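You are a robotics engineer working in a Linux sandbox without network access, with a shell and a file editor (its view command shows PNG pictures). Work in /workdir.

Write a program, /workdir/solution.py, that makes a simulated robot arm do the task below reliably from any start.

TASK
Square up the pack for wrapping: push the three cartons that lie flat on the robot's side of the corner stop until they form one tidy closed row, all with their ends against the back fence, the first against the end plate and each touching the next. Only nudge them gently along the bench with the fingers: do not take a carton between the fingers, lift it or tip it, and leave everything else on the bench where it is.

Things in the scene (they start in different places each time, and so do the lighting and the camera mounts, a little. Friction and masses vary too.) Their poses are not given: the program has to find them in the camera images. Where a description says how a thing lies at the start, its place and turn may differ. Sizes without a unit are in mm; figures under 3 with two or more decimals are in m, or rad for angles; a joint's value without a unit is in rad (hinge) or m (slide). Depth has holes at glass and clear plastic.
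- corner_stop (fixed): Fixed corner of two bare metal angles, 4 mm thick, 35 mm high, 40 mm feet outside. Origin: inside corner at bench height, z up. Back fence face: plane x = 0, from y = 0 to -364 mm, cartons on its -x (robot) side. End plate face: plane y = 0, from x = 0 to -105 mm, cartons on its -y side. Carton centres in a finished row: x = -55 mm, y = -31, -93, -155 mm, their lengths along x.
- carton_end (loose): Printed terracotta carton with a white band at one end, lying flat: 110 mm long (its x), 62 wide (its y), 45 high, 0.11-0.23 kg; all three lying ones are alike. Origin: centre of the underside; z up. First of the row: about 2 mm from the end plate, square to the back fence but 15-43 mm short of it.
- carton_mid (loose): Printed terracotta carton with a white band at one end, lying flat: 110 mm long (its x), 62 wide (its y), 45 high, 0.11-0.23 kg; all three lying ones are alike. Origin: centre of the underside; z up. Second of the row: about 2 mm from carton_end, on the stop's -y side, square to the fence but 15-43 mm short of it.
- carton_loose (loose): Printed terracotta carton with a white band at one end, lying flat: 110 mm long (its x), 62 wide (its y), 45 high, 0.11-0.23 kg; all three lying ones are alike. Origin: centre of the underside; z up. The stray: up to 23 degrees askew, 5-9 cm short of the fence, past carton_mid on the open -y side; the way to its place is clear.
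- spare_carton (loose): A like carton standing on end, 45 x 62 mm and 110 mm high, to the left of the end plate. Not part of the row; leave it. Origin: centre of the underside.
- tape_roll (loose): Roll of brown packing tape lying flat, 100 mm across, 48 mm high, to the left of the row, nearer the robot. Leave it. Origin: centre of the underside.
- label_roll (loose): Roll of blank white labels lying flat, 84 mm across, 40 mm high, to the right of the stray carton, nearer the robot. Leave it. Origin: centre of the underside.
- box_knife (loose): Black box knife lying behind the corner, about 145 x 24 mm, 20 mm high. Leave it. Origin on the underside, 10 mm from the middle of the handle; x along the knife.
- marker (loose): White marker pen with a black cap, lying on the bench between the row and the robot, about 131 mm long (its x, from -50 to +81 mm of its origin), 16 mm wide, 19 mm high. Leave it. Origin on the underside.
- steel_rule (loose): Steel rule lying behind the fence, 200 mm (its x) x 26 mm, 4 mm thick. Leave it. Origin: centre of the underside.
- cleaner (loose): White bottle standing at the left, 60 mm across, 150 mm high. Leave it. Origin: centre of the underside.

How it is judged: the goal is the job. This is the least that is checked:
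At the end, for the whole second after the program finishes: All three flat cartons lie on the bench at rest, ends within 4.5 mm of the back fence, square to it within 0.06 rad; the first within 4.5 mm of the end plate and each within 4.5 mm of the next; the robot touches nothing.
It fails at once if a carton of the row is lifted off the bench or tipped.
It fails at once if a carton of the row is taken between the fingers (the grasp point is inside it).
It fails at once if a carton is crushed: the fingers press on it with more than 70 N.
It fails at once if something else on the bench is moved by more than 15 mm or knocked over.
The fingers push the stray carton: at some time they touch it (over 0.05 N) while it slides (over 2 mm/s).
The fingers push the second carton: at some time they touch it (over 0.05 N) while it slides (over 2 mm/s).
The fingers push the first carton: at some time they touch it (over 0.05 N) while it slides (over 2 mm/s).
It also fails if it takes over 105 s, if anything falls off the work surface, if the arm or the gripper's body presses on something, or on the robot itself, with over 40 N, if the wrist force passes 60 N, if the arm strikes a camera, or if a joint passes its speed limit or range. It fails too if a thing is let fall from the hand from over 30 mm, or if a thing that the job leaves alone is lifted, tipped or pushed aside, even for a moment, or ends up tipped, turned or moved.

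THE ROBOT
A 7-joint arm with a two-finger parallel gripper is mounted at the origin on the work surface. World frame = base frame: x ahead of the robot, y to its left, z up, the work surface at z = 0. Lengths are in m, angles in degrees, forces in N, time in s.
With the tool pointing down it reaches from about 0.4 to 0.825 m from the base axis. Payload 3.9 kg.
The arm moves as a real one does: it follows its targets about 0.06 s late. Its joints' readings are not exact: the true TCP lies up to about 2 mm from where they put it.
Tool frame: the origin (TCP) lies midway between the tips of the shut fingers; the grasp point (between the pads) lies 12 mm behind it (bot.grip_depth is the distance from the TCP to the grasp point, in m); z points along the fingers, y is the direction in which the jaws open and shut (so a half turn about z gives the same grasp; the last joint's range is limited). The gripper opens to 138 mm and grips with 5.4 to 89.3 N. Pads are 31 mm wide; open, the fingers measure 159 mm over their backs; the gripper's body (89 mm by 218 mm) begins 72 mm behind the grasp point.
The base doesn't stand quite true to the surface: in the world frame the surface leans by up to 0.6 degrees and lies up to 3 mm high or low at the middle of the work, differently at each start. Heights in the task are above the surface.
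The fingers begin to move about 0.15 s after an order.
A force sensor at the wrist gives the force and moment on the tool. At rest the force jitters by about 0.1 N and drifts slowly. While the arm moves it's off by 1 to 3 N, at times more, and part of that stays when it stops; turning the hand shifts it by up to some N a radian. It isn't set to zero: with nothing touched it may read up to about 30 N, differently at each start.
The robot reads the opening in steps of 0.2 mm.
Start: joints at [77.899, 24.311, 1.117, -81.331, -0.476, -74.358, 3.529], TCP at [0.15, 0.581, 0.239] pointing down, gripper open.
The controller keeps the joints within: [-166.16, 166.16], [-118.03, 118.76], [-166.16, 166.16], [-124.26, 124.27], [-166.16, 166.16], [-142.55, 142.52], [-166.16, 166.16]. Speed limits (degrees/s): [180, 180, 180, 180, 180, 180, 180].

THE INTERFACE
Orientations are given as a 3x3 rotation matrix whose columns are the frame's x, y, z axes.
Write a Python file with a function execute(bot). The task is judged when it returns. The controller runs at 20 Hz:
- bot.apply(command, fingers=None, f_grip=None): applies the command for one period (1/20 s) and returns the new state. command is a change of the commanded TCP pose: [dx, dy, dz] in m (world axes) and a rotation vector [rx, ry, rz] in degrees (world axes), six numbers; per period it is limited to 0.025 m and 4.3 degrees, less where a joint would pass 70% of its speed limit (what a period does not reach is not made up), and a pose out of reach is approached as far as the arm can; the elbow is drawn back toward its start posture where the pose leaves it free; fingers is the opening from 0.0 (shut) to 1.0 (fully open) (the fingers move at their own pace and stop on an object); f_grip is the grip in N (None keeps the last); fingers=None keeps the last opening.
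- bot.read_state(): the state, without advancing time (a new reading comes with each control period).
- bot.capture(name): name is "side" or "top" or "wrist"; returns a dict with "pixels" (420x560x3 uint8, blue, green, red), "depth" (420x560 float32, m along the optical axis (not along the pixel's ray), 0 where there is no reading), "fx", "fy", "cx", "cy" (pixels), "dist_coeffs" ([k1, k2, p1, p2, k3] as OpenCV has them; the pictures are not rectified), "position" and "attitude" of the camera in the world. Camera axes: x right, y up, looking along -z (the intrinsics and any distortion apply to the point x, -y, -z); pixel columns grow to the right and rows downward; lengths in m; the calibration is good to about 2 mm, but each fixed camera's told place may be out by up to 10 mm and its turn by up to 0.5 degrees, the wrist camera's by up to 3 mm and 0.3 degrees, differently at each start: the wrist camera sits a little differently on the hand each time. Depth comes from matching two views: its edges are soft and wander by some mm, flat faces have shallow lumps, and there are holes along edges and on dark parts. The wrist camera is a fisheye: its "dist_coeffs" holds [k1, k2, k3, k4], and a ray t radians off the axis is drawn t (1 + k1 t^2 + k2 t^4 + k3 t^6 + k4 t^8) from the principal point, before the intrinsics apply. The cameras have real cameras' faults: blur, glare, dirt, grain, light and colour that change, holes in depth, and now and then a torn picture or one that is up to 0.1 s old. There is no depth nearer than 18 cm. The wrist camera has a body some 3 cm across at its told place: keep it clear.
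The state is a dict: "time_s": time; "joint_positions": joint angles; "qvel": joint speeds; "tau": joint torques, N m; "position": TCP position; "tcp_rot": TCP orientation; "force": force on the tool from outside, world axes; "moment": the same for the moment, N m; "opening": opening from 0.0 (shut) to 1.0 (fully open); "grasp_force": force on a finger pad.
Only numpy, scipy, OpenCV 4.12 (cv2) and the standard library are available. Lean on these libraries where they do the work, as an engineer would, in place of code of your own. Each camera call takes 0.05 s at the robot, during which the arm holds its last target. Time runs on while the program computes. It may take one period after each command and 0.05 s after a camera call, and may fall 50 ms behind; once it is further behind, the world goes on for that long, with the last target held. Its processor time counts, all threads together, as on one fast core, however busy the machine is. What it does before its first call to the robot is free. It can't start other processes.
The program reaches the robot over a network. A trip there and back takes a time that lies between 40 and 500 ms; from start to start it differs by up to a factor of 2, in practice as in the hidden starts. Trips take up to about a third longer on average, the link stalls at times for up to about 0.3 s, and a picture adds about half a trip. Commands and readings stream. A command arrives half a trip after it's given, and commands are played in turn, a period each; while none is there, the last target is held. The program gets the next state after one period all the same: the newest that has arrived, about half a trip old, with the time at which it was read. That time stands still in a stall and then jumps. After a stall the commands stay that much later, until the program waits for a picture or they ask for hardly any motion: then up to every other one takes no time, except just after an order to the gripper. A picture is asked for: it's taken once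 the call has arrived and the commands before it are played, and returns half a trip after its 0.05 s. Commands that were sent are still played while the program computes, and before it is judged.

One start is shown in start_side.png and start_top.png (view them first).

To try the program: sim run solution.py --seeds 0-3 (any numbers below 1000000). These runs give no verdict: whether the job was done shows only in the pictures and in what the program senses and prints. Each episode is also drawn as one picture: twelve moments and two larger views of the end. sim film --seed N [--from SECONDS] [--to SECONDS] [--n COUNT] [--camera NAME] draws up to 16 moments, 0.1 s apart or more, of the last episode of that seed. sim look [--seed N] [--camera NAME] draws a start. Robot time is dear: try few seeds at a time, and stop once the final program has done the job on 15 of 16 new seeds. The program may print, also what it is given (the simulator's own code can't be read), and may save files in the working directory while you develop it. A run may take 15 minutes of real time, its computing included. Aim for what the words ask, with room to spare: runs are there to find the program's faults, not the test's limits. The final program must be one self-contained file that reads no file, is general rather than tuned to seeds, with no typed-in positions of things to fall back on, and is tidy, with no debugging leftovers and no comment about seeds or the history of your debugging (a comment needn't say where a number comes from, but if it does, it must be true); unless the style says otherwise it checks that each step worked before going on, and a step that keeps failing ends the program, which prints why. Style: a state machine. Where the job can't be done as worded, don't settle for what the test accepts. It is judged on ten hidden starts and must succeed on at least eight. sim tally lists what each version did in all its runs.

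View /workdir/start_side.png

View /workdir/start_top.png

```bash
cd /workdir; ls -la; sim --help; sim run --help; sim look --help; nproc; python3 -c "import cv2,scipy,numpy;print(cv2.__version__,scipy.__version__,numpy.__version__)"; python3 -c "import matplotlib"
```

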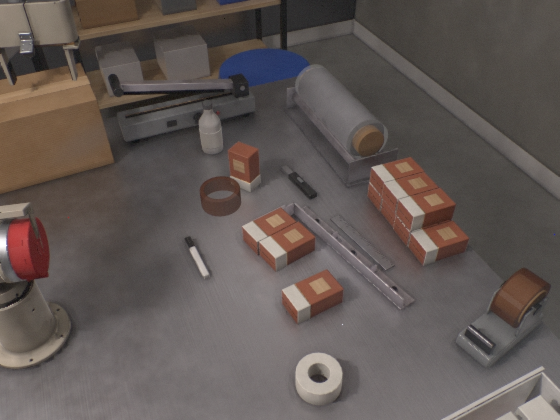

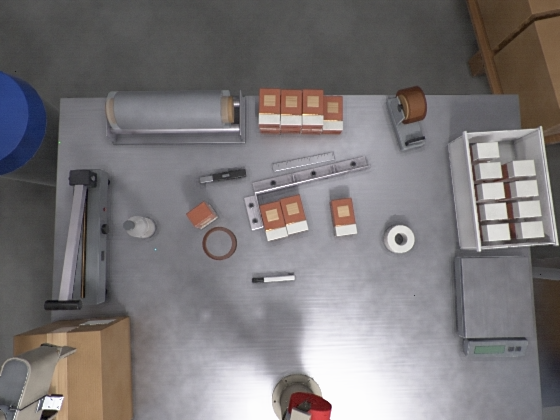

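```text
total 616
drwxr-xr-x  3 agent agent   4096 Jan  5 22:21 .
drwxr-xr-x 23 root  root    4096 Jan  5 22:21 ..
drwxr-xr-x  2 agent agent   4096 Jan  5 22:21 pics
-rw-r--r--  1 agent agent 324602 Jan  1  1970 start_side.png
-rw-r--r--  1 agent agent 288873 Jan  1  1970 start_top.png
usage: sim [-h] {run,look,film,tally} ...

positional arguments:
  {run,look,film,tally}

options:
  -h, --help            show this help message and exit
usage: sim run [-h] [--seeds SEEDS] [--film] program

positional arguments:
  program

options:
  -h, --help     show this help message and exit
  --seeds SEEDS
  --film
usage: sim look [-h] [--seed SEED] [--camera CAMERA]

options:
  -h, --help       show this help message and exit
  --seed SEED
  --camera CAMERA
4
4.12.0 1.16.1 2.3.5
Traceback (most recent call last):
  File "<string>", line 1, in <module>
    import matplotlib
ModuleNotFoundError: No module named 'matplotlib'
```

```bash
cd /workdir; for s in 1 2 3 4 5 6; do sim look --seed $s --camera top; done; sim look --seed 1 --camera wrist; ls pics; sim tally
```

```text
picture: /workdir/pics/look_1.png
picture: /workdir/pics/look_2.png
picture: /workdir/pics/look_3.png
picture: /workdir/pics/look_4.png
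picture: /workdir/pics/look_5.png
picture: /workdir/pics/look_6.png
picture: /workdir/pics/look_7.png
look_1.png
look_2.png
look_3.png
look_4.png
look_5.png
look_6.png
look_7.png
no runs yet
```

```bash
cd /workdir; python3 -c "
import cv2,numpy as np
I=[cv2.imread(f'pics/look_{i}.png') for i in range(1,8)]
print([i.shape for i in I])
cv2.imwrite('m.png',np.vstack([np.hstack(I[:3]),np.hstack(I[3:6])]))"
```

View /workdir/m.png

View /workdir/pics/look_7.png

```text
[(420, 560, 3), (420, 560, 3), (420, 560, 3), (420, 560, 3), (420, 560, 3), (420, 560, 3), (420, 560, 3)]
```

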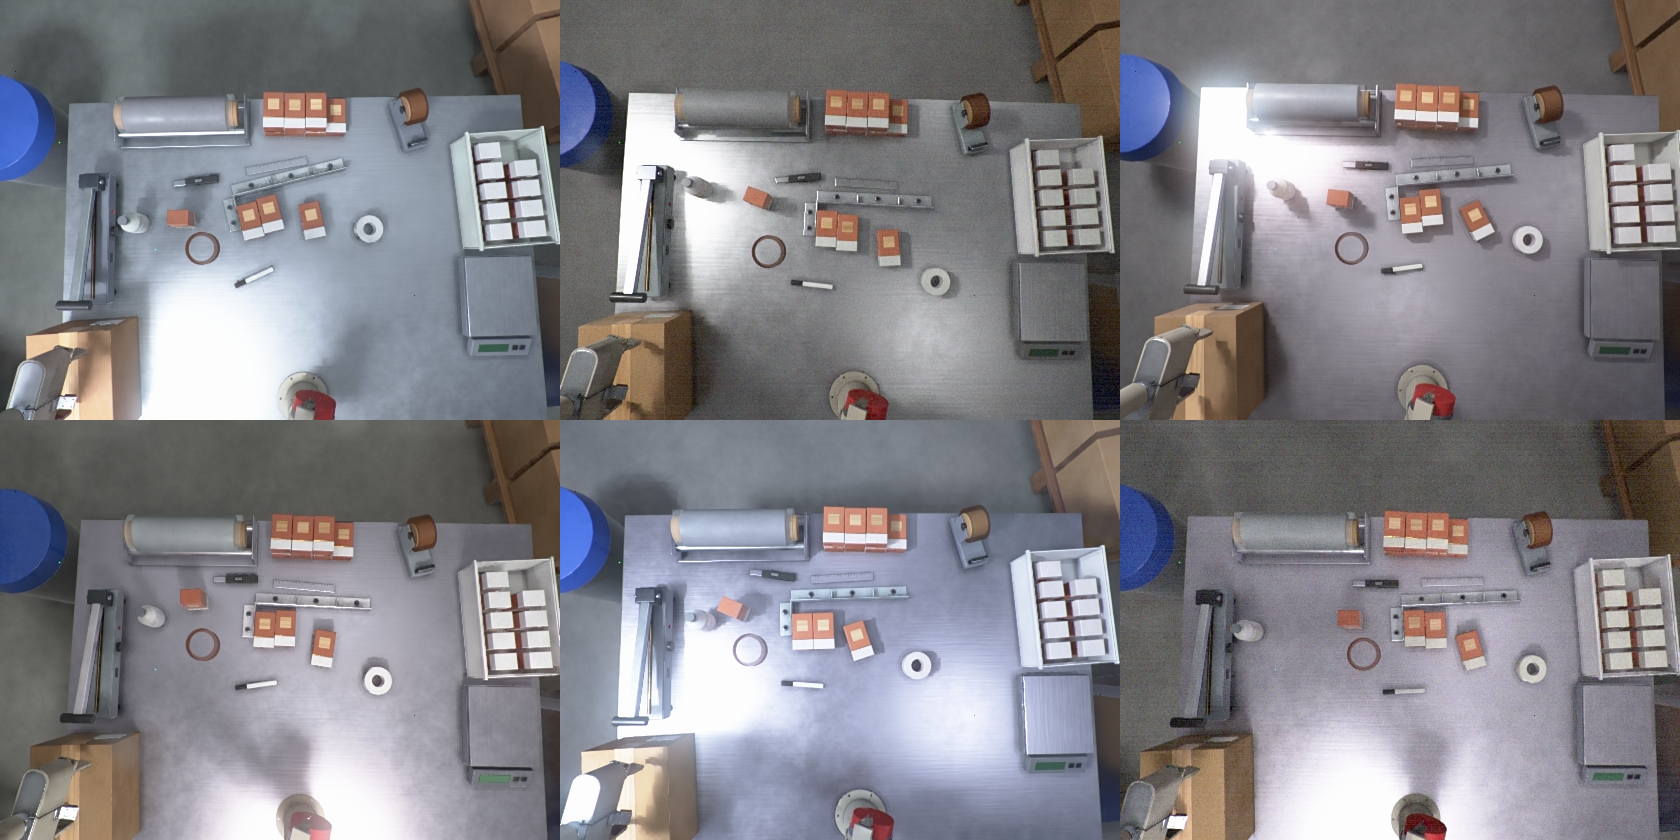

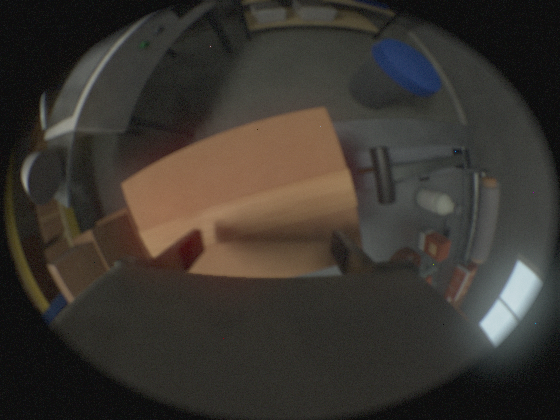

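```bash
cd /workdir; mkdir -p data; cat > probe.py <<'E'
import numpy as np, pickle, time
from scipy.spatial.transform import Rotation as Ro
def execute(bot):
    np.set_printoptions(precision=4,suppress=True)
    s=bot.read_state(); print(s, bot.grip_depth)
    D=[]
    def cap(tag,names):
        for n in names:
            c=bot.capture(n); D.append((tag,n,c,bot.read_state()))
        print(tag,bot.read_state()['time_s'],bot.read_state()['position'],bot.read_state()['joint_positions'],bot.read_state()['force'])
    cap('start',['top','top','top','side','side','wrist'])
    for t,n,c,_ in D[2:]: print(n,{k:v for k,v in c.items() if k not in('pixels','depth')})
    P=[np.array(s['position']),np.array(s['tcp_rot'])]
    def go(p,R,f,n=40):
        d=np.array(p)-P[0]; r=Ro.from_matrix(R@P[1].T).as_rotvec(degrees=True)
        u=np.linspace(0,1,n+1); u=np.diff(3*u**2-2*u**3)
        for k in u: bot.apply(np.r_[d*k,r*k],f)
        for k in range(12): bot.apply(np.zeros(6))
        P[0]=np.array(p);P[1]=R
    R0=P[1]; R=Ro.from_euler('z',-75.5,degrees=True).as_matrix()@R0
    x=np.round(R[:,0]); z=np.array([0,0,-1.]); R=np.c_[x,np.cross(z,x),z]; print(R)
    go([.15,.58,.3],R0,1,15)
    go([.52,0,.25],R,1,60)
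    cap('hi',['top','side','wrist'])
    go([.52,0,.16],R,1,20)
    cap('mid',['top','side','wrist'])
    go([.48,0,.09],R,.2,20)
    cap('lo',['top','side','wrist'])
    go([.48,-.15,.12],Ro.from_euler('z',60,degrees=True).as_matrix()@R,0,30)
    cap('lo2',['top','side','wrist'])
    pickle.dump(D,open('data/probe_%d.pkl'%time.time(),'wb'))
E
sim run probe.py --seeds 1; ls data
```

```text
seed 1: ran (18.62 s, 0.06 s of it while the program computed)
  peaks (forces smoothed over 0.04 s; joint_speed as a share of its limit): {'wrist_N': 4.21, 'joint_speed': 0.41}
  printed:
    {'time_s': 0.0, 'joint_positions': array([ 78.1159,  24.8492,   1.5052, -81.3881,  -0.194 , -74.1585,
             3.6711]), 'qvel': array([-0.3753, -0.5935, -0.1677,  0.749 , -0.7762,  0.6723, -0.1164]), 'tau': array([ -1.0605, -28.0314,  -1.2499,  20.2263,  -0.8789,  -0.0955,
             0.0489]), 'position': array([0.1429, 0.5838, 0.2321]), 'tcp_rot': array([[ 0.2442,  0.9697, -0.0089],
           [ 0.9697, -0.2442, -0.0052],
           [-0.0073, -0.0073, -0.9999]]), 'force': array([  2.1376, -13.0687,  -6.0004]), 'moment': array([-0.15  ,  0.0283, -0.1382]), 'grasp_force': 0.0, 'opening': 0.9997819450501526} 0.0115
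    start 2.15 [0.1424 0.5844 0.2323] [ 78.1689  24.8595   1.5087 -81.3398  -0.1927 -74.1425   3.6719] [  2.1611 -12.8414  -6.426 ]
    top {'fx': 378.28875, 'fy': 377.825, 'cx': 278.3625, 'cy': 211.3725, 'dist_coeffs': array([-0.0535,  0.0622,  0.    ,  0.0009, -0.0204]), 'position': array([0.4669, 0.0726, 1.1927]), 'attitude': array([[-0.02  ,  0.9964, -0.083 ],
           [-0.9998, -0.0203, -0.0028],
           [-0.0045,  0.0829,  0.9965]])}
    side {'fx': 533.1374999999999, 'fy': 533.1374999999999, 'cx': 277.3125, 'cy': 218.6, 'dist_coeffs': array([0.0073, 0.    , 0.    , 0.    , 0.    ]), 'position': array([ 0.2512, -0.7715,  0.9008]), 'attitude': array([[ 0.9241,  0.2848, -0.2549],
           [-0.3811,  0.6362, -0.6708],
           [-0.0289,  0.717 ,  0.6964]])}
    side {'fx': 533.1374999999999, 'fy': 533.1374999999999, 'cx': 277.3125, 'cy': 218.6, 'dist_coeffs': array([0.0073, 0.    , 0.    , 0.    , 0.    ]), 'position': array([ 0.2512, -0.7715,  0.9008]), 'attitude': array([[ 0.9241,  0.2848, -0.2549],
           [-0.3811,  0.6362, -0.6708],
           [-0.0289,  0.717 ,  0.6964]])}
    wrist {'fx': 189.95666666666668, 'fy': 169.06166666666667, 'cx': 279.7741666666667, 'cy': 214.01500000000001, 'dist_coeffs': array([-0.0148, -0.0311,  0.0097, -0.001 ]), 'position': array([0.1765, 0.6622, 0.411 ]), 'attitude': array([[ 0.9698,  0.2315,  0.0769],
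           [-0.2438,  0.9307,  0.2726],
           [-0.0084, -0.2831,  0.959 ]])}
    [[ 1.  0.  0.]
     [ 0. -1.  0.]
     [-0.  0. -1.]]
    hi 8.2667 [ 0.5271 -0.0028  0.2565] [ 16.5447  18.8255 -17.4293 -88.5758   5.3665 -73.0718  -1.1787] [ -1.1512 -12.8243  -6.613 ]
    mid 11.0833 [ 0.5273 -0.0029  0.1665] [ 11.6347  21.5622 -10.7784 -97.6496   4.0272 -60.7595   0.0064] [ -1.2985 -12.6247  -6.1516]
    lo 13.8917 [ 0.487  -0.0029  0.0957] [  10.3746   22.051    -8.385  -108.7798    3.5601  -49.1138    0.632 ] [ -1.1309 -12.7139  -6.4889]
    lo2 17.1417 [ 0.4872 -0.1527  0.1265] [ -14.4832   20.3279    0.7324 -104.9962    0.0386  -54.1598  -73.4986] [  1.3696 -13.426   -6.5175]
seed 1 drawn, picture: /workdir/pics/film_1_1.png
1 run
probe_1799188026.pkl
```

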